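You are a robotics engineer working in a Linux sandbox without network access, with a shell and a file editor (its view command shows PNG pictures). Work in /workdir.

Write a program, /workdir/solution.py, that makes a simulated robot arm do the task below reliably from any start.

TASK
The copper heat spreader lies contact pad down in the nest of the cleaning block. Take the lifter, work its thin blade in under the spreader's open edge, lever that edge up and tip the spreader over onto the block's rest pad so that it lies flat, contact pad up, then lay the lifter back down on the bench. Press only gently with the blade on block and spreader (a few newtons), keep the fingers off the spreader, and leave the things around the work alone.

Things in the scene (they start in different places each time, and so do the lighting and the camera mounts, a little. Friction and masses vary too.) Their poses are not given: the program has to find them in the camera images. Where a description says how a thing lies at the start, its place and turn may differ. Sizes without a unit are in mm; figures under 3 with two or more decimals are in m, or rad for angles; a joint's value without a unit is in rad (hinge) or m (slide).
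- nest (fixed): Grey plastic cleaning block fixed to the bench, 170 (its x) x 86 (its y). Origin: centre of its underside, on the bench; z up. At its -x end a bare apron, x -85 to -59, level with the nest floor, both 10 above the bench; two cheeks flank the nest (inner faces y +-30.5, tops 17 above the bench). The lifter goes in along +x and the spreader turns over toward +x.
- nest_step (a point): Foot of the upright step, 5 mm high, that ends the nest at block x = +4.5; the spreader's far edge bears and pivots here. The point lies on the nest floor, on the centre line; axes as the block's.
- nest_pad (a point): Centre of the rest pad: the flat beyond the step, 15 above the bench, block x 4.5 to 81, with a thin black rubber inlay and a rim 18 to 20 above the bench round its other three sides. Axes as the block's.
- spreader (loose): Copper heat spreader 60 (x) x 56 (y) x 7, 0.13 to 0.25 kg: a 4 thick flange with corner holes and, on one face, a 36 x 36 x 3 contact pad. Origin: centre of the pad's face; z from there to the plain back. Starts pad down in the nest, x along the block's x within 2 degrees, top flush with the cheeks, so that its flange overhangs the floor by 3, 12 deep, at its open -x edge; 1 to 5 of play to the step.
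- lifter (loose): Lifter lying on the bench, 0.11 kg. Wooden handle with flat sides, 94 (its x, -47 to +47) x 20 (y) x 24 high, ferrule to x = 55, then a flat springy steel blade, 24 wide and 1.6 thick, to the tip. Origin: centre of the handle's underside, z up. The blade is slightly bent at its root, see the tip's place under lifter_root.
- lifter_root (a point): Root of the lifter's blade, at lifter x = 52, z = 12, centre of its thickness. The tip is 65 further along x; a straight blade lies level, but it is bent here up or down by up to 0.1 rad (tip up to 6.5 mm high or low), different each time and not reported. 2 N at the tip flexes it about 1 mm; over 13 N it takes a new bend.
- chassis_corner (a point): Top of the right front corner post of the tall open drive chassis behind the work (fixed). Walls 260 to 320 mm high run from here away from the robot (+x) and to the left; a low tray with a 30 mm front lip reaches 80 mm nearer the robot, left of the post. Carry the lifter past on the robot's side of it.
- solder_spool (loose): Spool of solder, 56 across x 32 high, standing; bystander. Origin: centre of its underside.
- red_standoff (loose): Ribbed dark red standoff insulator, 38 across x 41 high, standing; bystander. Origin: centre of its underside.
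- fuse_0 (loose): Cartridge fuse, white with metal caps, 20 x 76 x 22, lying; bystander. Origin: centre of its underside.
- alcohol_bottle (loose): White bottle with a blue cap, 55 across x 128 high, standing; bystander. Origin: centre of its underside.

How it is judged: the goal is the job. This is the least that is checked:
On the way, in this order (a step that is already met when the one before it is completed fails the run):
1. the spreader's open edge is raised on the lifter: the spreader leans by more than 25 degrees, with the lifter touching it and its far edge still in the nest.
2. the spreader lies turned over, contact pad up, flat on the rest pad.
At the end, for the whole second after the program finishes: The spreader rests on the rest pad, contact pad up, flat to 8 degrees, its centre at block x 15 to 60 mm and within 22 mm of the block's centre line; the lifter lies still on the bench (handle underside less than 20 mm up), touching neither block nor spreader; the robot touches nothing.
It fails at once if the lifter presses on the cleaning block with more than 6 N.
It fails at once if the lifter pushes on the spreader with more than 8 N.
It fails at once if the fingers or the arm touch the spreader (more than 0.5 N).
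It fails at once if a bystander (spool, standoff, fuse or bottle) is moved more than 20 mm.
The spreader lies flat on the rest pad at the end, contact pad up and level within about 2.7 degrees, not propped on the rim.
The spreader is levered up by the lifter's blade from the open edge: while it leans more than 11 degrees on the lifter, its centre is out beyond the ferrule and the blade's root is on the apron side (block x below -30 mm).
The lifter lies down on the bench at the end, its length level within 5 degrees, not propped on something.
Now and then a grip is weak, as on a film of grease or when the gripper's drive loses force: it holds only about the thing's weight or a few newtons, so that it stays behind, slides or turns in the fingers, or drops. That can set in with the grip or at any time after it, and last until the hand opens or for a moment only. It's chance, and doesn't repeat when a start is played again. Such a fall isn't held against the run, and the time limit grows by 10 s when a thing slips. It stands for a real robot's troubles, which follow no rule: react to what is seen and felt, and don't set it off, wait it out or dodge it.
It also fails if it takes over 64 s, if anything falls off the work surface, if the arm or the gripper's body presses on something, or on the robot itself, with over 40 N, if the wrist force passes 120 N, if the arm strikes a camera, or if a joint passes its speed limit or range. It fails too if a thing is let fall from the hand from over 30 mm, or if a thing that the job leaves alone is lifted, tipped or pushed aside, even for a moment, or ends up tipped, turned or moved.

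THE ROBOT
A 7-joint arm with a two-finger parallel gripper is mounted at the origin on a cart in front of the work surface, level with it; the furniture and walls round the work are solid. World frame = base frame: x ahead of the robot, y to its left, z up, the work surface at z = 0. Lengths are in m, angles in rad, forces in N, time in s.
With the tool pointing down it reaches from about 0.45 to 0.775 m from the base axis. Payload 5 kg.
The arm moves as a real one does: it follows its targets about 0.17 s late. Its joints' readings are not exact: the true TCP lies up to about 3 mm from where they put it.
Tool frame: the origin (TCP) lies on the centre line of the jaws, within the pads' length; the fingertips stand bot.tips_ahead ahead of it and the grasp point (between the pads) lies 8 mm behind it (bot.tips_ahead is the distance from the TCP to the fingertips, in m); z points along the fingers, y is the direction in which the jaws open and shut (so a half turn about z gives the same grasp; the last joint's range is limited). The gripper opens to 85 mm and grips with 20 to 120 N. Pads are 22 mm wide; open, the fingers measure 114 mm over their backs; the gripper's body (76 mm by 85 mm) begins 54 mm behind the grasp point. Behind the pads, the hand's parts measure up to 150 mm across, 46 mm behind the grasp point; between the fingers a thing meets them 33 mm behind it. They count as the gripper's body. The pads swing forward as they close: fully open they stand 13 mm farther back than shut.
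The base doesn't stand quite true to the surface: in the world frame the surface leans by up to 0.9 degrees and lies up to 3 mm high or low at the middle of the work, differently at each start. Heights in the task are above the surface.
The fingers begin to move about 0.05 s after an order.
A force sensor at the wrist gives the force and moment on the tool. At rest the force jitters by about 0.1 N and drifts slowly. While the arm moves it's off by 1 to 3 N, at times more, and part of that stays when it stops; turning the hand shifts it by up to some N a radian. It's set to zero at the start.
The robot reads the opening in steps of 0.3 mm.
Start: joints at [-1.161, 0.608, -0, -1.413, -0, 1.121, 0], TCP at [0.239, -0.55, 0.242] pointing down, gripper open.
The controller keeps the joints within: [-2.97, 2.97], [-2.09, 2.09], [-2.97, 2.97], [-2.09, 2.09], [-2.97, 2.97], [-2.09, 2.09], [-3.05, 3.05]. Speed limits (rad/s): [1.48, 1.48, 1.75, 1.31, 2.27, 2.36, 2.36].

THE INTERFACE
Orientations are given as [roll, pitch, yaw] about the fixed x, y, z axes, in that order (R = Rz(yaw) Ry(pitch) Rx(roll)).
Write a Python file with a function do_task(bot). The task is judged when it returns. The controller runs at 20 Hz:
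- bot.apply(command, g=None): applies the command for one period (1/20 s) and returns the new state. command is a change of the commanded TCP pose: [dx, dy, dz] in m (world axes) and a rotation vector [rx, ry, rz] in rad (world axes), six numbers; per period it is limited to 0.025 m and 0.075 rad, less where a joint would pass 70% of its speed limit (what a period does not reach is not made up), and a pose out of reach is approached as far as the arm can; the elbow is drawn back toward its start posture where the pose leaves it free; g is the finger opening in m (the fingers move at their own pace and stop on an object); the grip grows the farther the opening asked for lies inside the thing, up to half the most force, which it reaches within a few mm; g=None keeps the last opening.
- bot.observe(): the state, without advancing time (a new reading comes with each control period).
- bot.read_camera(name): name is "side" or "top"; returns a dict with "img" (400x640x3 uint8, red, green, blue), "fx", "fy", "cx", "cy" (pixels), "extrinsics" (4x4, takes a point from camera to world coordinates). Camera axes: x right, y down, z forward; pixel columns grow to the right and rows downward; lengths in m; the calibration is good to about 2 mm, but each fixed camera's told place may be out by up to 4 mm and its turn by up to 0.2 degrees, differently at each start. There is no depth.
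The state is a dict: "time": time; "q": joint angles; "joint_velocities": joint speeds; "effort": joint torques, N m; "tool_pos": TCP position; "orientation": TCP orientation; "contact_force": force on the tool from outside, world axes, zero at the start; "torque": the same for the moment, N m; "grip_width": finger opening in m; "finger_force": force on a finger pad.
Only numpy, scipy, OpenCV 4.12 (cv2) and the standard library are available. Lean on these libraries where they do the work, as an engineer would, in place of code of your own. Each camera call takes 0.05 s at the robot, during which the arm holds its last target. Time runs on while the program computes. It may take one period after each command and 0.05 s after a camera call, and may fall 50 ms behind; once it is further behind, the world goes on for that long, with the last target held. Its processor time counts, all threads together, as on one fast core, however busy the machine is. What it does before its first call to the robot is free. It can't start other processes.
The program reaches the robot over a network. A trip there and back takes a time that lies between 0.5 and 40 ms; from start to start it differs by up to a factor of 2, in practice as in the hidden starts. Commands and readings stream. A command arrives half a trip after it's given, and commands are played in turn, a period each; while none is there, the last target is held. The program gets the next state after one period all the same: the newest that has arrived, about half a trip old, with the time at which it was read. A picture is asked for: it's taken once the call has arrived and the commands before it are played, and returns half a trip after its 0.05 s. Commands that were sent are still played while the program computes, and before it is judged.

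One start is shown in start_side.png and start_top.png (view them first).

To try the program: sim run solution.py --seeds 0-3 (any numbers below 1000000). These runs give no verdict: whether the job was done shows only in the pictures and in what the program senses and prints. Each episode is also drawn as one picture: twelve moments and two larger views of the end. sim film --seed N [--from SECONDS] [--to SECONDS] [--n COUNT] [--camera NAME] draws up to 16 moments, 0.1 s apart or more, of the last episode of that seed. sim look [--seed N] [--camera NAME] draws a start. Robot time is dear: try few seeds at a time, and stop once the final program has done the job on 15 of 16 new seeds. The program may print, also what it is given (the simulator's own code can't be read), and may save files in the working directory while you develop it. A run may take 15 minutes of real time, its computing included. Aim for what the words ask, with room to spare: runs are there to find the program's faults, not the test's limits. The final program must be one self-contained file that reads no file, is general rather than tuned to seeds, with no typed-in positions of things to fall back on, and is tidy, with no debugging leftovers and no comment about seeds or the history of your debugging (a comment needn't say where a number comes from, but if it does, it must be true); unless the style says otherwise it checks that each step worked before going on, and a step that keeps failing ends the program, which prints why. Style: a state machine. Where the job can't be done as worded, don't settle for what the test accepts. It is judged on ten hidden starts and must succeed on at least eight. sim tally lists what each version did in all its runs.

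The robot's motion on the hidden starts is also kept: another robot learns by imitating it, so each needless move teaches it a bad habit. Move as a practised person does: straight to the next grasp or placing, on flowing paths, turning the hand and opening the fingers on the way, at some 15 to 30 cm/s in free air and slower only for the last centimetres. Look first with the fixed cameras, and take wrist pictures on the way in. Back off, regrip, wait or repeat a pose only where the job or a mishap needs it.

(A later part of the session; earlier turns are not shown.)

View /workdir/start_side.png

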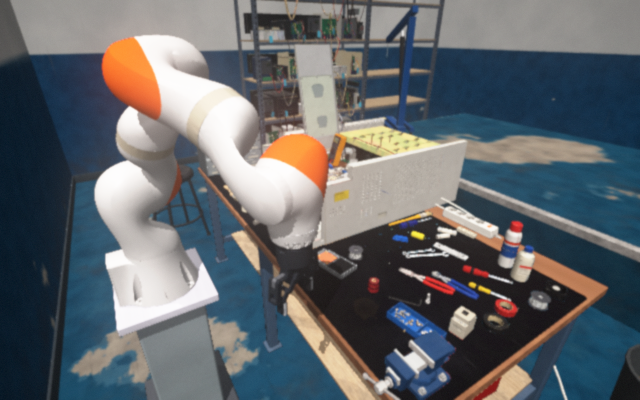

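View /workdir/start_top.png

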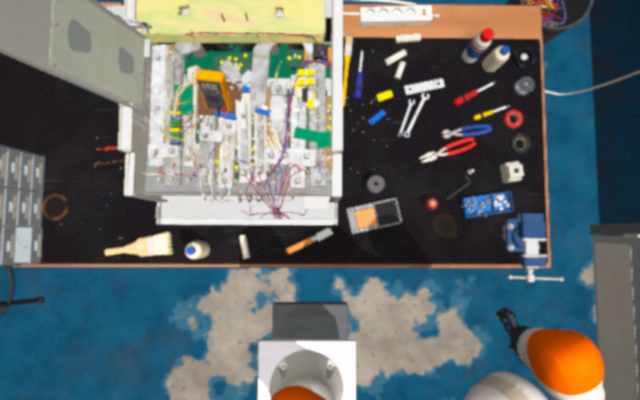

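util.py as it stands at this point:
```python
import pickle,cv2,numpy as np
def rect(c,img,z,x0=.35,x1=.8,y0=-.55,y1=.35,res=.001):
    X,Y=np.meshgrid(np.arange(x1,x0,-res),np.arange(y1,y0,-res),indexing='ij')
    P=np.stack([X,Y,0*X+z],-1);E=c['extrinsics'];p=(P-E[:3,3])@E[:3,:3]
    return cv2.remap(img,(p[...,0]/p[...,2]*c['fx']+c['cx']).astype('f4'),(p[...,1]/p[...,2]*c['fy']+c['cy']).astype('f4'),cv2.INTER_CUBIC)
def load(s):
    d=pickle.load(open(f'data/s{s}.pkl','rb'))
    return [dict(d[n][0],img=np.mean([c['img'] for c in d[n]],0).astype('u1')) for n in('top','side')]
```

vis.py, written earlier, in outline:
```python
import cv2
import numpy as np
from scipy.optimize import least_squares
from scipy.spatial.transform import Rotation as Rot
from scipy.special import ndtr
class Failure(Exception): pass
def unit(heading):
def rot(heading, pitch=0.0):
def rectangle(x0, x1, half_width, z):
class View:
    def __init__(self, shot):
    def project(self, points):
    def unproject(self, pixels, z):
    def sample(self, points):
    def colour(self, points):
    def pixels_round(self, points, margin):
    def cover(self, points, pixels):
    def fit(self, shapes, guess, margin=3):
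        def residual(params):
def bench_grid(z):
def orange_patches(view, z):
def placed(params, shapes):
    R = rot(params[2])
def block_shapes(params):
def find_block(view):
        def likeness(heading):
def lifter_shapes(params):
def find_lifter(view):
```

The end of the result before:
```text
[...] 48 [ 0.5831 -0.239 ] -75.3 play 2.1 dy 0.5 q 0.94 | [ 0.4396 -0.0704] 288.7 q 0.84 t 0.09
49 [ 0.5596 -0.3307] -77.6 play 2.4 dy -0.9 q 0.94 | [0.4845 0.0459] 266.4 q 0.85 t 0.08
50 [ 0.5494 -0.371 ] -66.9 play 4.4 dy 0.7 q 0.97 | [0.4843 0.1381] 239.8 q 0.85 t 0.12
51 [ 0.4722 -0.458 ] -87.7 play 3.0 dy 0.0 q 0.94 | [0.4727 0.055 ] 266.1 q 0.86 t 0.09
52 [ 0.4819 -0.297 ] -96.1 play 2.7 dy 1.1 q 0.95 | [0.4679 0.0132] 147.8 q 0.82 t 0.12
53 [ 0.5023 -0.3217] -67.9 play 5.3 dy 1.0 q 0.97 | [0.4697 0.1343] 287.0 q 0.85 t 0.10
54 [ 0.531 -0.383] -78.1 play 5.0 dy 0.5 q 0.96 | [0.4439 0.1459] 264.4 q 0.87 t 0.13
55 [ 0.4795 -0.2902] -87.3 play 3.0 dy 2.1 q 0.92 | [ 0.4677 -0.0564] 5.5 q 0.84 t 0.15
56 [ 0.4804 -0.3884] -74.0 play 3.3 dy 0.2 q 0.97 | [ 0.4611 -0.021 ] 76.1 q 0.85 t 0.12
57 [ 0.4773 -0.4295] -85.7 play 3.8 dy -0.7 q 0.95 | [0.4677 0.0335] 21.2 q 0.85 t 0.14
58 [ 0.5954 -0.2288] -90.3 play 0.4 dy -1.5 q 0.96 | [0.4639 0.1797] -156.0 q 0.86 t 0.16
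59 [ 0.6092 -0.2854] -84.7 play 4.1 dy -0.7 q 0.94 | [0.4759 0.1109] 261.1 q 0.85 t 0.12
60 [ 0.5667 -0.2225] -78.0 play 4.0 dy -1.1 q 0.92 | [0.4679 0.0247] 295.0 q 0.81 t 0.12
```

```bash
cd /workdir; mkdir -p logs; cat > wrap.py <<'E'

# ---- development-only recorder
_inner = do_task
def do_task(bot):
    import pickle, time
    class P:
        tips_ahead = bot.tips_ahead; MotionError = bot.MotionError
        log=[]; pics=[]; marks=[]
        def observe(s): return bot.observe()
        def apply(s,c,g=None):
            r=bot.apply(c,g); s.log.append((np.array(c),g,r)); return r
        def read_camera(s,n):
            r=bot.read_camera(n); s.pics.append((n,len(s.log),bot.observe(),r)); return r
    p=P()
    try: _inner(p)
    finally:
        f='/workdir/logs/r_%d.pkl'%time.time_ns(); pickle.dump((p.log,p.pics),open(f,'wb')); print('LOG',f)
E
cat > run.sh <<'E'
#!/bin/bash
# usage: run.sh prog seeds
cat $1 wrap.py > _dev.py; sim run _dev.py --seeds $2 > last.log 2>&1
python3 - <<'P'
import re,os
t=open('last.log').read()
for b in re.split(r'(?m)^(?=seed \d+)',t):
    m=re.search(r'LOG (\S+)',b)
    if m: os.rename(m[1],'logs/s%s.pkl'%re.match(r'seed (\d+)',b)[1])
P
grep -v 'LOG ' last.log
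E
chmod +x run.sh
cat vis.py > e1.py; cat >> e1.py <<'E'
def wrap(a): return (a+np.pi)%(2*np.pi)-np.pi
def do_task(bot):
    s=bot.observe(); top=View(bot.read_camera('top'))
    b,_=find_block(top); l,_=find_lifter(top)
    st={'p':np.r_[s['tool_pos'],s['orientation'][2],0.],'s':s}
    def R(p): return Rot.from_euler('xyz',[np.pi,p[4]*sg,p[3]])
    def step(p,g=None):
        c=np.r_[p[:3]-st['p'][:3],(R(p)*R(st['p']).inv()).as_rotvec()]
        st['s']=bot.apply(c,g); st['p']=np.array(p); return st['s']
    def move(p,T,g=None,stop=None):
        a=st['p'];n=int(T*20)
        for i in range(1,n+1):
            step(a+(np.array(p)-a)*(1-np.cos(np.pi*i/n))/2,g)
            if stop and stop(): return
    def hold(n,g=None):
        for _ in range(n): step(st['p'],g)
    def mark(t): print(t,len(bot.log),st['s']['time'],st['p'].round(4),st['s']['tool_pos'].round(4),st['s']['contact_force'].round(2),st['s']['torque'].round(3),st['s']['q'].round(2),st['s']['grip_width'],st['s']['finger_force'])
    h=wrap(l[2]);d=wrap(b[2]-h)
    yaw=min([h+k*np.pi for k in(-2,-1,0,1,2) if abs(h+k*np.pi)<2.8 and abs(h+k*np.pi+d+.3)<2.6],key=abs)
    sg=np.sign(np.cos(yaw-h))
    G=np.r_[l[:2],.017]+.015*unit(h)
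    move([G[0],G[1],.08,yaw,0],3,.05);move([*G,yaw,0],1);hold(8);mark('pre')
    bot.read_camera('side');bot.read_camera('top')
    hold(16,0.);mark('closed')
    f0=st['s']['contact_force']
    move([G[0],G[1],.06,yaw,0],2.5,stop=lambda:np.linalg.norm(st['s']['contact_force']-f0)>5);hold(8);mark('lifted')
    if st['p'][2]<.059: return
    bot.read_camera('side');bot.read_camera('top')
    al=np.radians(20);u=unit(b[2]);off=rot(b[2],al)@np.array([.102,0,-.005])
    tip=np.r_[b[:2],.026]-.072*u
    move([*(tip-off),yaw+d,al],3.5);hold(10);mark('hover')
    bot.read_camera('side');bot.read_camera('top')
    f0=st['s']['contact_force']
    for i in range(130):
        step(st['p']-[0,0,.00025,0,0])
        if st['s']['contact_force'][2]-f0[2]>1.5: break
    mark('touch');hold(12);mark('rest')
    bot.read_camera('side');bot.read_camera('top')
    fz=st['s']['contact_force'][2]-f0[2]
    move(st['p']+[0,0,(fz-1)/2500,0,0],.3);hold(5);mark('eased')
    f0=st['s']['contact_force']
    move(st['p']+np.r_[.022*u,0,0],2.5,stop=lambda:(st['s']['contact_force']-f0)@u<-4);hold(6);mark('in')
    bot.read_camera('side')
    p0=st['p'].copy()
    for i in range(1,81):
        th=np.radians(108)*(1-np.cos(np.pi*i/80))/2
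        step(p0+np.r_[.054*(1-np.cos(th))*u+[0,0,.054*np.sin(th)],0,0])
    hold(10);mark('over')
    bot.read_camera('side');bot.read_camera('top')
E
./run.sh e1.py 6; ./run.sh e1.py 0
```

```text
seed 6: ran (7.45 s, 0.17 s of it while the program computed)
  peaks (forces smoothed over 0.04 s; joint_speed as a share of its limit): {'wrist_N': 13.08, 'joint_speed': 0.32}
  printed:
    pre 88 4.625 [ 0.4873 -0.0702  0.017   0.6349  0.    ] [ 0.4873 -0.0702  0.0171] [-1.69 -1.11 -0.05] [-0.039  0.054 -0.049] [-0.28  0.8   0.17 -1.85 -0.25  0.52 -0.58] 0.050052000000000006 0.0
    closed 104 5.5417 [ 0.4873 -0.0702  0.017   0.6349  0.    ] [ 0.4875 -0.0702  0.0172] [-3.37 -0.98 11.08] [ 0.025  0.451 -0.089] [-0.25  0.8   0.13 -1.84 -0.2   0.51 -0.62] 0.018915 58.40498328208923
    lifted 116 6.1417 [ 0.4873 -0.0702  0.0177  0.6349  0.    ] [ 0.4873 -0.0702  0.0176] [-1.75 -0.91 -1.17] [-0.041  0.062 -0.066] [-0.23  0.79  0.12 -1.85 -0.17  0.51 -0.64] 0.018915 58.382375836372375
seed 6 drawn, picture: /workdir/pics/film_13_6.png
1 run
seed 0: ran (7.5 s, 0.2 s of it while the program computed)
  peaks (forces smoothed over 0.04 s; joint_speed as a share of its limit): {'wrist_N': 12.97, 'joint_speed': 0.51}
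  printed:
    pre 88 4.6583 [ 0.4696  0.0785  0.017  -1.1519  0.    ] [0.4696 0.0785 0.0171] [-0.18 -0.02 -0.06] [-0.018  0.021 -0.004] [ 0.12  0.77  0.05 -1.89 -0.08  0.48  1.38] 0.050052000000000006 0.0
    closed 104 5.5833 [ 0.4696  0.0785  0.017  -1.1519  0.    ] [0.4697 0.0785 0.0172] [-2.3  -0.4  11.17] [-0.077  0.46  -0.011] [ 0.13  0.77  0.04 -1.89 -0.07  0.48  1.37] 0.018915 58.285893201828
    lifted 116 6.1833 [ 0.4696  0.0785  0.0177 -1.1519  0.    ] [0.4696 0.0785 0.0176] [-0.26  0.05 -1.17] [ 0.008  0.019 -0.011] [ 0.13  0.77  0.04 -1.89 -0.06  0.48  1.37] 0.018915 58.28827142715454
seed 0 drawn, picture: /workdir/pics/film_14_0.png
1 run
```

```bash
cd /workdir; python3 - <<'E'
t=open('e1.py').read()
t=t.replace("""    hold(16,0.);mark('closed')
    f0=st['s']['contact_force']
""","""    f0=st['s']['contact_force'];hold(16,0.);mark('closed')
""").replace("np.linalg.norm(st['s']['contact_force']-f0)>5","(st['s']['contact_force']-f0)[2]<-5")
open('e1.py','w').write(t)
E
./run.sh e1.py 6; ./run.sh e1.py 0
```

```text
seed 6: ran (27.16 s, 0.07 s of it while the program computed)
  peaks (forces smoothed over 0.04 s; joint_speed as a share of its limit): {'wrist_N': 13.08, 'joint_speed': 0.32}
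  printed:
    pre 88 4.5333 [ 0.4873 -0.0702  0.017   0.6349  0.    ] [ 0.4873 -0.0702  0.0171] [-1.83 -1.18 -0.16] [-0.027  0.07  -0.056] [-0.28  0.8   0.17 -1.85 -0.25  0.52 -0.58] 0.050052000000000006 0.0
    closed 104 5.45 [ 0.4873 -0.0702  0.017   0.6349  0.    ] [ 0.4875 -0.0702  0.0172] [-3.44 -1.11 10.93] [ 0.051  0.482 -0.087] [-0.25  0.8   0.13 -1.84 -0.2   0.51 -0.62] 0.018915 58.405346274375916
    lifted 162 8.35 [ 0.4873 -0.0702  0.06    0.6349  0.    ] [ 0.4873 -0.0702  0.06  ] [-1.86 -0.86 -0.9 ] [-0.029  0.052 -0.064] [-0.2   0.7   0.07 -1.85 -0.08  0.59 -0.71] 0.018915 58.38822841644287
    hover 242 12.475 [ 0.5012 -0.083   0.0656 -1.48    0.3491] [ 0.5011 -0.083   0.0655] [-0.27 -0.18 -0.72] [-0.464 -0.021 -0.002] [-0.31  0.79 -0.04 -1.7   0.46  0.86  0.79] 0.018915 58.427072167396545
    touch 332 17.1 [ 0.5012 -0.083   0.0431 -1.48    0.3491] [ 0.5012 -0.083   0.044 ] [0.17 0.21 1.28] [-0.413 -0.017 -0.008] [-0.44  0.84  0.14 -1.69  0.3   0.79  0.91] 0.018915 58.61201226711273
    rest 344 17.7 [ 0.5012 -0.083   0.0431 -1.48    0.3491] [ 0.5012 -0.083   0.0431] [0.24 0.72 1.98] [-0.379  0.011 -0.007] [-0.45  0.84  0.15 -1.69  0.29  0.78  0.91] 0.018915 58.74366760253906
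    eased 355 18.3667 [ 0.5012 -0.083   0.0438 -1.48    0.3491] [ 0.5012 -0.083   0.0437] [-0.06 -0.19  1.28] [-0.554 -0.011  0.002] [-0.46  0.84  0.16 -1.69  0.28  0.78  0.92] 0.018915 58.719897866249084
    in 411 21.1667 [ 0.5032 -0.1049  0.0438 -1.48    0.3491] [ 0.5032 -0.1048  0.0438] [0.08 0.69 1.15] [-0.323  0.004  0.014] [-0.5   0.86  0.17 -1.66  0.25  0.81  0.91] 0.018915 58.721383810043335
    over 501 25.7333 [ 0.5096 -0.1753  0.0951 -1.48    0.3491] [ 0.5096 -0.1753  0.0951] [ 0.16  0.34 -0.31] [-0.438 -0.015 -0.011] [-0.59  0.82  0.15 -1.55  0.22  0.98  0.87] 0.018624 59.37406003475189
seed 6 drawn, picture: /workdir/pics/film_15_6.png
1 run
seed 0: ran (26.7 s, 0.23 s of it while the program computed)
  peaks (forces smoothed over 0.04 s; joint_speed as a share of its limit): {'wrist_N': 12.97, 'joint_speed': 0.51}
  printed:
    pre 88 4.5917 [ 0.4696  0.0785  0.017  -1.1519  0.    ] [0.4696 0.0785 0.0171] [-0.03  0.1  -0.33] [-0.002  0.016  0.003] [ 0.12  0.77  0.05 -1.89 -0.08  0.48  1.38] 0.050052000000000006 0.0
    closed 104 5.5167 [ 0.4696  0.0785  0.017  -1.1519  0.    ] [0.4697 0.0785 0.0172] [-2.35 -0.4  11.03] [-0.093  0.452 -0.003] [ 0.13  0.77  0.04 -1.89 -0.07  0.48  1.37] 0.018915 58.28503131866455
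    lifted 162 8.4167 [ 0.4696  0.0785  0.06   -1.1519  0.    ] [0.4696 0.0785 0.06  ] [ 0.06  0.25 -1.12] [ 0.001 -0.009  0.004] [ 0.14  0.68  0.03 -1.9  -0.03  0.56  1.35] 0.018915 58.29391121864319
    hover 242 12.55 [ 0.5335 -0.2457  0.0656 -1.6588  0.3491] [ 0.5335 -0.2457  0.0655] [ 0.72 -0.13 -0.45] [-0.46   0.023 -0.031] [-0.66  0.93  0.13 -1.4   0.24  0.99  0.93] 0.018915 58.28973591327667
    touch 319 16.525 [ 0.5335 -0.2457  0.0463 -1.6588  0.3491] [ 0.5335 -0.2457  0.0473] [0.8  0.29 1.23] [-0.408  0.01  -0.027] [-0.68  0.97  0.15 -1.39  0.22  0.97  0.94] 0.018915 58.45025718212128
    rest 331 17.125 [ 0.5335 -0.2457  0.0463 -1.6588  0.3491] [ 0.5336 -0.2457  0.0464] [0.75 0.34 2.31] [-0.371  0.044 -0.003] [-0.68  0.97  0.16 -1.39  0.22  0.96  0.94] 0.018915 58.622868061065674
    eased 342 17.8083 [ 0.5335 -0.2457  0.047  -1.6588  0.3491] [ 0.5335 -0.2458  0.047 ] [ 0.51 -0.63  0.78] [-0.581  0.038 -0.021] [-0.68  0.97  0.16 -1.39  0.22  0.96  0.94] 0.018915 58.53692293167114
    in 398 20.6083 [ 0.5316 -0.2676  0.047  -1.6588  0.3491] [ 0.5316 -0.2676  0.0471] [1.04 0.09 1.16] [-0.414  0.01  -0.003] [-0.71  0.99  0.15 -1.35  0.21  1.    0.92] 0.018915 58.54206740856171
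    over 488 25.175 [ 0.5254 -0.338   0.0984 -1.6588  0.3491] [ 0.5254 -0.338   0.0984] [ 0.51 -0.12 -0.41] [-0.454  0.029 -0.006] [-0.78  0.98  0.14 -1.2   0.19  1.17  0.88] 0.018624 59.34967339038849
seed 0 drawn, picture: /workdir/pics/film_16_0.png
1 run
```

View /workdir/pics/film_15_6.png

```bash
cd /workdir; cat > show.py <<'E'
import sys;from util import *
rows=[]
for s in sys.argv[1:]:
    log,pics=pickle.load(open(f'logs/s{s}.pkl','rb'))
    for cam in('top','side'):
        r=[]
        for n,i,st,c in pics:
            if n!=cam or i==0: continue
            E=c['extrinsics'];p=(st['tool_pos']+[0,-.08,-.03]-E[:3,3])@E[:3,:3];u=p[0]/p[2]*c['fx']+c['cx'];v=p[1]/p[2]*c['fy']+c['cy']
            a=cv2.resize(cv2.getRectSubPix(c['img'],(90,80),(float(int(u))+.5,float(int(v))+.5)),None,fx=3.6,fy=3.6,interpolation=cv2.INTER_CUBIC)[...,::-1].copy()
            cv2.putText(a,f"{s} t={st['time']:.1f}",(3,14),0,.5,(0,255,0));r.append(a)
        if r: rows.append(np.hstack((r+[0*r[0]]*6)[:6]))
cv2.imwrite('z.png',np.vstack(rows))
E
cat > plot.py <<'E'
import sys;from util import *
s=sys.argv[1];log,pics=pickle.load(open(f'logs/s{s}.pkl','rb'))
t=np.array([r['time'] for c,g,r in log]);a,b=(float(sys.argv[2]),float(sys.argv[3])) if len(sys.argv)>2 else (0,t[-1])
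k=(t>=a)&(t<=b);A=lambda n:np.array([r[n] for c,g,r in log])
cmd=np.cumsum([c[:3] for c,g,r in log],0)+log[0][2]['tool_pos']
P=[('F',A('contact_force'),4),('T',A('torque'),.7),('v',np.array([c[:3] for c,g,r in log])*20,None),('err mm',(cmd-A('tool_pos'))*1e3,4),('qd',A('joint_velocities'),None)]
im=np.full((230*len(P),1700,3),255,'u1');col=[(0,0,255),(0,160,0),(255,0,0),(0,0,0),(200,0,200),(200,200,0),(0,150,255)]
for j,(n,d,m) in enumerate(P):
    m=m or abs(d[k]).max()
    for x in range(int(a),int(b)+1):
        X=int((x-a)/(b-a)*1700);cv2.line(im,(X,230*j),(X,230*j+229),(220,)*3);cv2.putText(im,str(x),(X,230*j+225),0,.4,(0,0,0))
    for f in np.arange(-1,1.01,.25):cv2.line(im,(0,int(230*j+115-110*f)),(1700,int(230*j+115-110*f)),(220,)*3 if f else (120,)*3)
    for i in range(d.shape[1]):cv2.polylines(im,[np.c_[(t[k]-a)/(b-a)*1700,230*j+115-110*np.clip(d[k,i]/m,-1,1)].astype('i4')],False,col[i],1,16)
    cv2.putText(im,f'{n} +-{m:.3g}',(5,230*j+20),0,.6,(0,0,0))
cv2.imwrite('z2.png',im)
E
python3 show.py 6 0; python3 plot.py 6
```

View /workdir/z.png

View /workdir/z2.png

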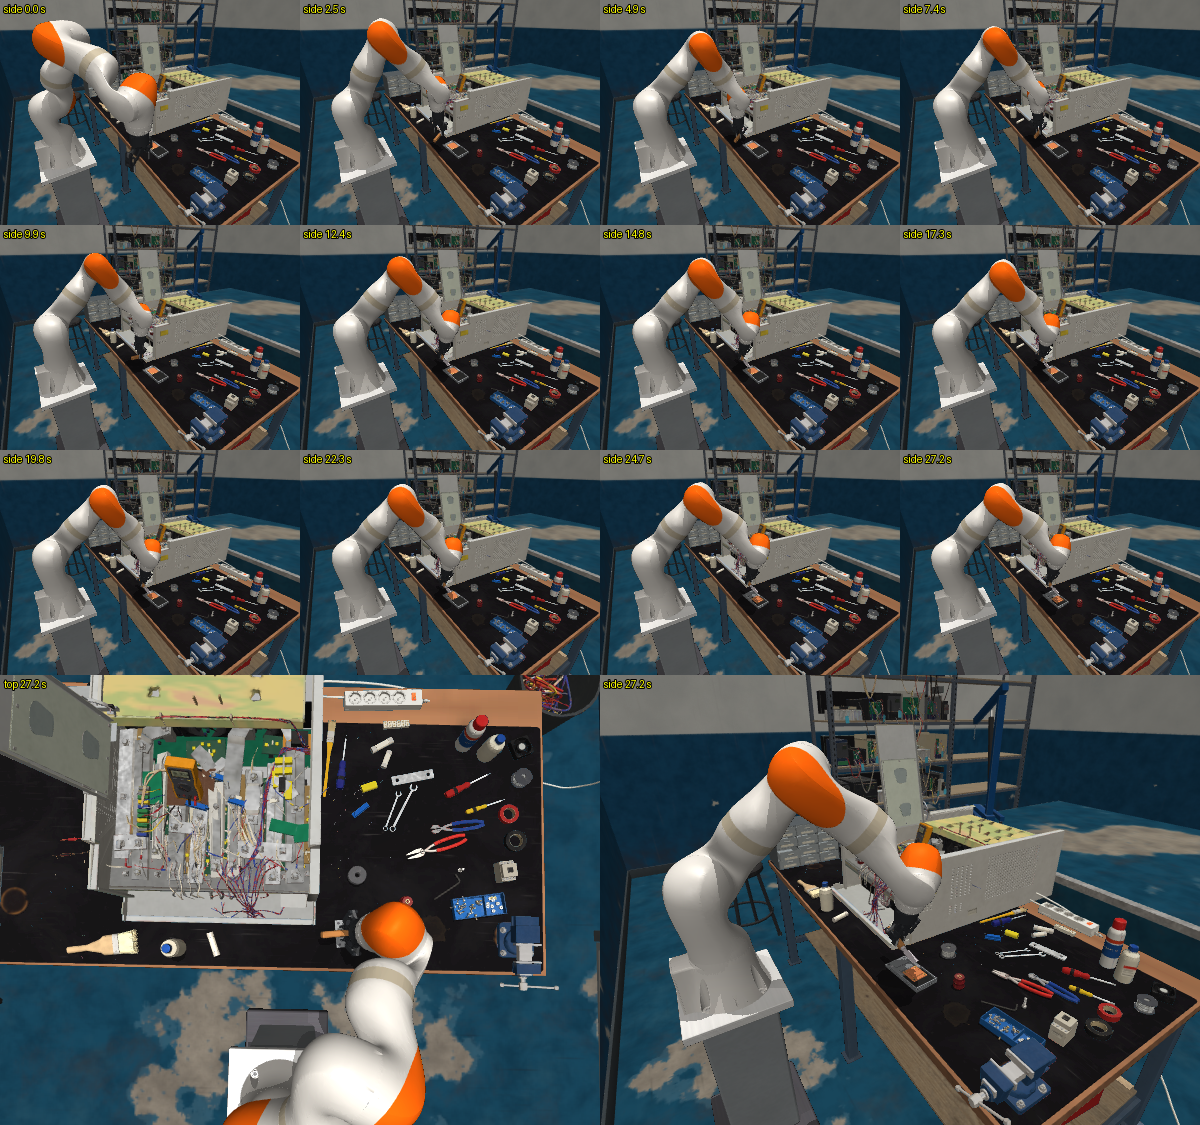

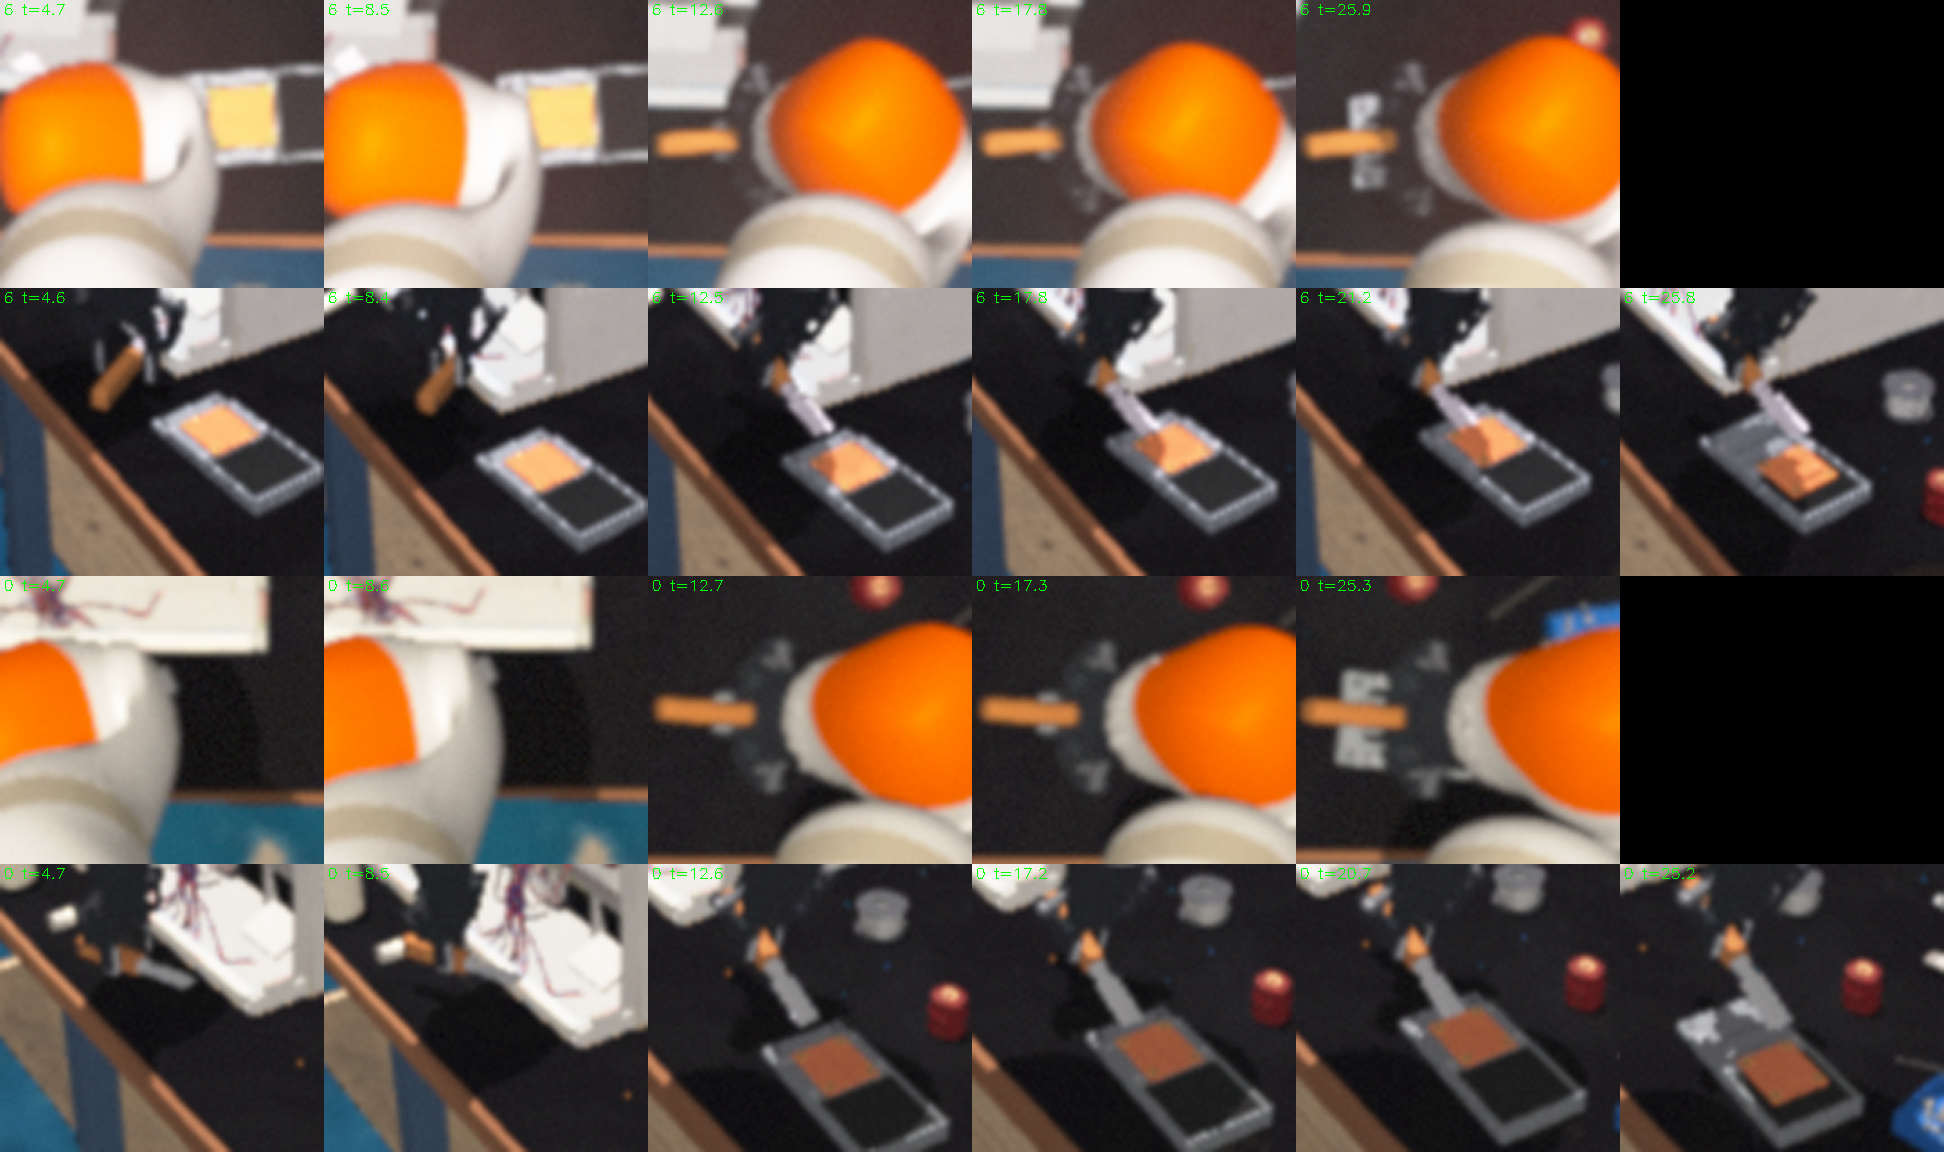

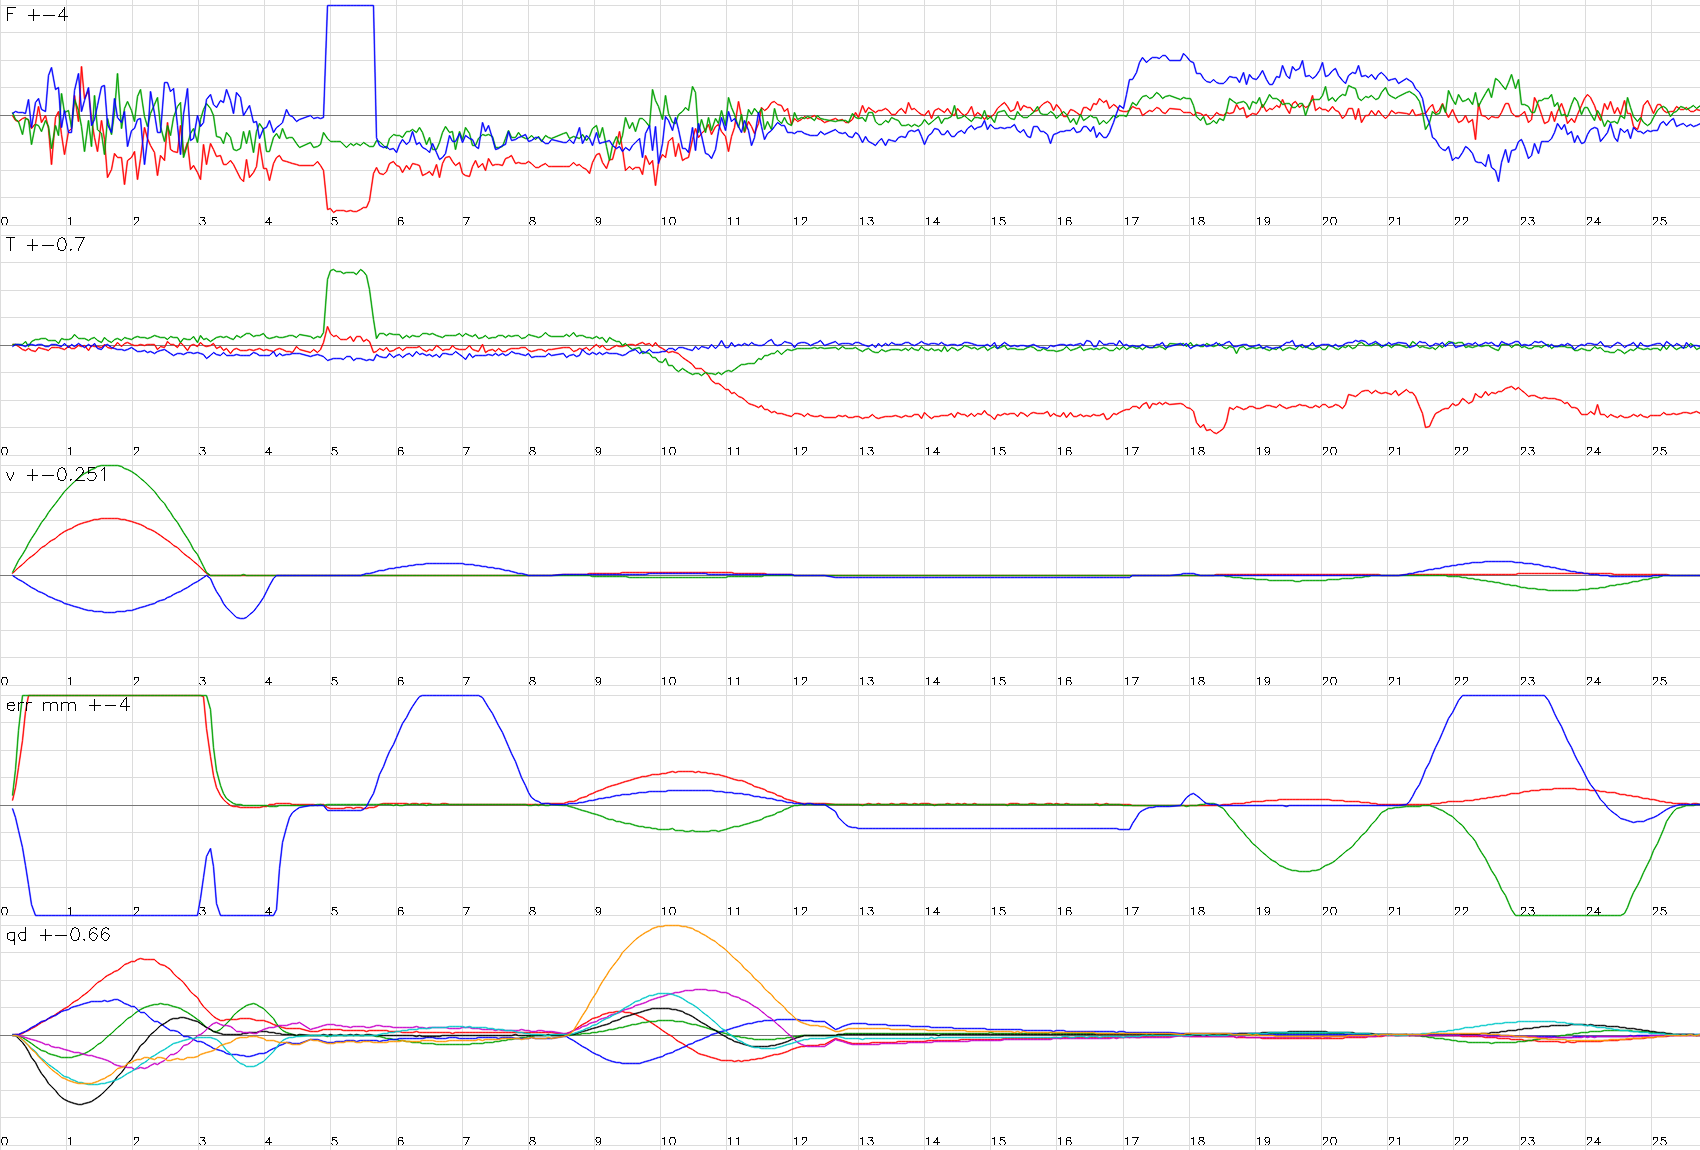

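```bash
cd /workdir; cp logs/s0.pkl logs/se0.pkl; cp logs/s6.pkl logs/se6.pkl; python3 - <<'E'
t=open('e1.py').read()
t=t[:t.index("    h=wrap(l[2])")]+'''    sg=1;yaw=-1.57
    move([.535,-.03,.052,yaw,0],2.6,0.);hold(5);mark('above')
    f0=st['s']['contact_force']
    for i in range(80):
        step(st['p']-[0,0,.0005,0,0])
        if st['s']['contact_force'][2]-f0[2]>2: break
    mark('touch');step(np.r_[st['s']['tool_pos']+[0,0,.0005],yaw,0])
    for i in range(6): hold(1);mark('')
'''
open('e2.py','w').write(t)
E
./run.sh e2.py 0
```

```text
seed 0: ran (8.48 s, 0.06 s of it while the program computed)
  peaks (forces smoothed over 0.04 s; joint_speed as a share of its limit): {'wrist_N': 35.44, 'joint_speed': 0.5}
  printed:
    above 57 2.9667 [ 0.535 -0.03   0.052 -1.57   0.   ] [ 0.5346 -0.0306  0.0522] [0.95 0.07 0.15] [-0.017 -0.033  0.008] [-0.04  0.78 -0.03 -1.72  0.03  0.65  1.49] 0.0 0.0
    touch 134 6.8167 [ 0.535  -0.03    0.0135 -1.57    0.    ] [ 0.535  -0.03    0.0154] [-1.95  0.11 16.11] [ 0.074  0.515 -0.001] [-0.05  0.85 -0.01 -1.71  0.01  0.58  1.51] 0.0 8.163413907168433
     136 6.9167 [ 0.535  -0.03    0.0159 -1.57    0.    ] [ 0.5352 -0.03    0.0152] [-8.43  0.44 36.4 ] [ 1.270e-01  1.849e+00 -1.000e-03] [-0.05  0.85 -0.01 -1.71  0.01  0.58  1.51] 0.0 18.339128133666236
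     137 6.9667 [ 0.535  -0.03    0.0159 -1.57    0.    ] [ 0.5351 -0.03    0.0154] [-5.52  0.06 19.2 ] [0.052 1.22  0.007] [-0.05  0.85 -0.01 -1.71  0.01  0.58  1.51] -0.0 9.631388385314494
     138 7.0167 [ 0.535  -0.03    0.0159 -1.57    0.    ] [ 0.535  -0.03    0.0155] [-2.47 -0.2   7.38] [-0.02   0.587  0.006] [-0.05  0.85 -0.01 -1.71  0.01  0.58  1.51] -0.0 3.747768889297731
     139 7.0667 [ 0.535  -0.03    0.0159 -1.57    0.    ] [ 0.535  -0.03    0.0156] [-0.75 -0.39  1.62] [-0.058  0.231  0.022] [-0.05  0.85 -0.01 -1.71  0.01  0.58  1.51] -0.0 0.8195358201919589
     140 7.1167 [ 0.535  -0.03    0.0159 -1.57    0.    ] [ 0.535  -0.03    0.0157] [ 0.43  0.09 -0.05] [ 0.005 -0.01   0.006] [-0.05  0.85 -0.01 -1.71  0.01  0.58  1.51] 0.0 1.9620639800377315e-07
     141 7.1667 [ 0.535  -0.03    0.0159 -1.57    0.    ] [ 0.535  -0.03    0.0157] [0.48 0.15 0.11] [-0.004 -0.004 -0.001] [-0.05  0.85 -0.01 -1.71  0.01  0.58  1.51] 0.0 0.0
seed 0 drawn, picture: /workdir/pics/film_17_0.png
1 run
```

```bash
cd /workdir; cat > pl.py <<'E'
from vis import *; import pickle,itertools,time
C=np.array([.607,-.104])
HAND=MM*np.array([(0,s*y,a,r) for s in(-1,1) for y,a,r in[(15,0,11),(24,25,15),(44,55,22)]]+[(0,0,a,r) for a,r in[(85,46),(115,44),(145,44),(175,52),(205,55),(250,68),(288,85)]])
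LIF=MM*np.array([(x,0,12,13) for x in(-40,-20,0,20,40)]+[(x,y,12,2) for x in(70,95,117) for y in(-12,12)])
def gap(P,r,z):
    return np.linalg.norm(np.maximum(np.c_[C[0]-z[1]-P[:,0],C[1]-P[:,1],P[:,2]-z[0]],0),axis=1)-r
def clear(tcp,h,lean,gx=None,pitch=0):
    S=np.c_[tcp+HAND[:,:3]@rot(h,lean).T,HAND[:,3]]
    w=np.linalg.norm(S[-1,:3]-[0,0,.36])
    if gx is not None: S=np.vstack([S,np.c_[tcp+(LIF[:,:3]-[gx,0,.018])@rot(h,pitch).T,LIF[:,3]]])
    a=gap(S[:,:3],S[:,3],(.28,0)).min();b=gap(S[:,:3],S[:,3],(.03,.078)).min()
    return a,b,w
O=pickle.load(open('data/poses.pkl','rb'))
cands=sorted(itertools.product((15,0,-15,-30),(0,10,-10,20,-20,30),(20,26,32),(0,10,20,30,40,50,60)),key=lambda c:((c[0]-15)/20)**2+(c[1]/12)**2+((c[2]-20)/8)**2+(c[3]/20)**2)
for s,(b,l) in O.items():
    best=None
    for gx,be,al,ph in cands:
        g=gx*MM;B,A,F=np.radians([be,al,ph])
        a0,b0,w=clear(np.r_[l[:2],.018]+g*unit(l[2]),l[2],B)
        if a0<.01 or w<.42: continue
        m=1;h=b[2]+F
        for x,z in[(-72,10),(-48,10),(-30,55),(15,62)]:
            tip=np.r_[b[:2],z*MM]+x*MM*unit(b[2])
            a1,b1,w=clear(tip-rot(h,A)@[.117-g,-.012*np.sign(ph),-.006],h,A+B,g,A)
            m=min(m,a1,b1+.008,w-.40)
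        if best is None or m>best[0]:best=(m,gx,be,al,ph)
        if m>.015:break
    if best[1:]!=(15,0,20,0):print(s,b[:2].round(3),round(np.degrees(b[2])),round(np.degrees(l[2])),'%.3f'%best[0],best[1:])
E
python3 pl.py
```

```text
7 [ 0.604 -0.306] -89 50 0.018 (15, 0, 20, 20)
12 [ 0.587 -0.25 ] -92 72 0.016 (15, 20, 20, 60)
16 [ 0.607 -0.239] -86 100 0.004 (-30, 30, 26, 60)
19 [ 0.505 -0.263] -94 116 0.016 (15, 0, 20, 10)
28 [ 0.521 -0.208] -95 75 0.011 (-15, 0, 32, 20)
41 [ 0.585 -0.229] -71 71 0.019 (0, -10, 20, 40)
47 [ 0.64  -0.234] -93 73 0.006 (-30, -20, 20, 60)
48 [ 0.583 -0.239] -75 289 0.016 (15, 10, 26, 40)
58 [ 0.595 -0.229] -90 -156 -0.003 (0, -10, 20, 60)
59 [ 0.609 -0.285] -85 261 0.017 (15, 10, 32, 20)
60 [ 0.567 -0.223] -78 295 0.023 (15, -10, 20, 60)
```

```bash
cd /workdir; cat > pl.py <<'E'
from vis import *; import pickle,itertools,time
C=np.array([.607,-.104])
HAND=MM*np.array([(0,s*y,a,r) for s in(-1,1) for y,a,r in[(15,0,11),(24,25,15),(44,55,22)]]+[(0,0,a,r) for a,r in[(85,46),(115,44),(145,44),(175,52),(205,55),(250,68),(288,85)]])
LIF=MM*np.array([(x,0,12,13) for x in(-40,-20,0,20,40)]+[(x,y,12,2) for x in(70,95,117) for y in(-12,12)])
def gap(P,r,z):
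    return np.linalg.norm(np.maximum(np.c_[C[0]-z[1]-P[:,0],C[1]-P[:,1],P[:,2]-z[0]],0),axis=1)-r
def clear(tcp,R,lean,gx=None):
    S=np.c_[tcp+HAND[:,:3]@(R@rot(0,lean)).T,HAND[:,3]]
    w=np.linalg.norm(S[-1,:3]-[0,0,.36])
    if gx is not None: S=np.vstack([S,np.c_[tcp+(LIF[:,:3]-[gx,0,.018])@R.T,LIF[:,3]]])
    a=gap(S[:,:3],S[:,3],(.28,0)).min();b=gap(S[:,:3],S[:,3],(.03,.078)).min()
    return a,b,w
O=pickle.load(open('data/poses.pkl','rb'))
cands=sorted(itertools.product((15,0,-15,-30),(0,10,-10,20,-20),(22,28,34),(0,10,20,30,40,50,60)),key=lambda c:((c[0]-15)/20)**2+(c[1]/10)**2+((c[2]-22)/8)**2+(c[3]/20)**2)
for s,(b,l) in O.items():
    best=None
    for gx,be,al,ph in cands:
        g=gx*MM;B,A,F=np.radians([be,al,ph])
        a0,b0,w=clear(np.r_[l[:2],.018]+g*unit(l[2]),rot(l[2]),B)
        if a0<.01 or w<.42: continue
        m=1;R=rot(b[2],A)@rot(F);bb=1
        for x,z in[(-72,10),(-48,10),(-30,55),(15,62)]:
            tip=np.r_[b[:2],z*MM]+x*MM*unit(b[2])
            a1,b1,w=clear(tip-R@[.117-g,-.012*np.sign(ph),-.006],R,B,g)
            m=min(m,a1,b1+.012,w-.40);bb=min(bb,b1)
        if best is None or m>best[0]:best=(m,gx,be,al,ph,round(bb,3))
        if m>.015:break
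    if best[1:5]!=(15,0,22,0):print(s,b[:2].round(3),round(np.degrees(b[2])),round(np.degrees(l[2])),'%.3f'%best[0],best[1:])
E
python3 pl.py
```

```text
7 [ 0.604 -0.306] -89 50 0.024 (15, 0, 22, 20, np.float64(0.018))
12 [ 0.587 -0.25 ] -92 72 0.017 (15, 0, 28, 40, np.float64(0.005))
16 [ 0.607 -0.239] -86 100 0.019 (0, 0, 34, 40, np.float64(0.007))
28 [ 0.521 -0.208] -95 75 0.016 (0, 0, 34, 10, np.float64(0.006))
41 [ 0.585 -0.229] -71 71 0.015 (15, 0, 28, 20, np.float64(0.003))
47 [ 0.64  -0.234] -93 73 0.013 (-15, 0, 34, 60, np.float64(0.001))
48 [ 0.583 -0.239] -75 289 0.015 (15, 0, 28, 20, np.float64(0.003))
58 [ 0.595 -0.229] -90 -156 0.016 (0, 0, 34, 40, np.float64(0.004))
59 [ 0.609 -0.285] -85 261 0.019 (15, 10, 28, 20, np.float64(0.023))
60 [ 0.567 -0.223] -78 295 0.016 (15, 0, 28, 30, np.float64(0.004))
```

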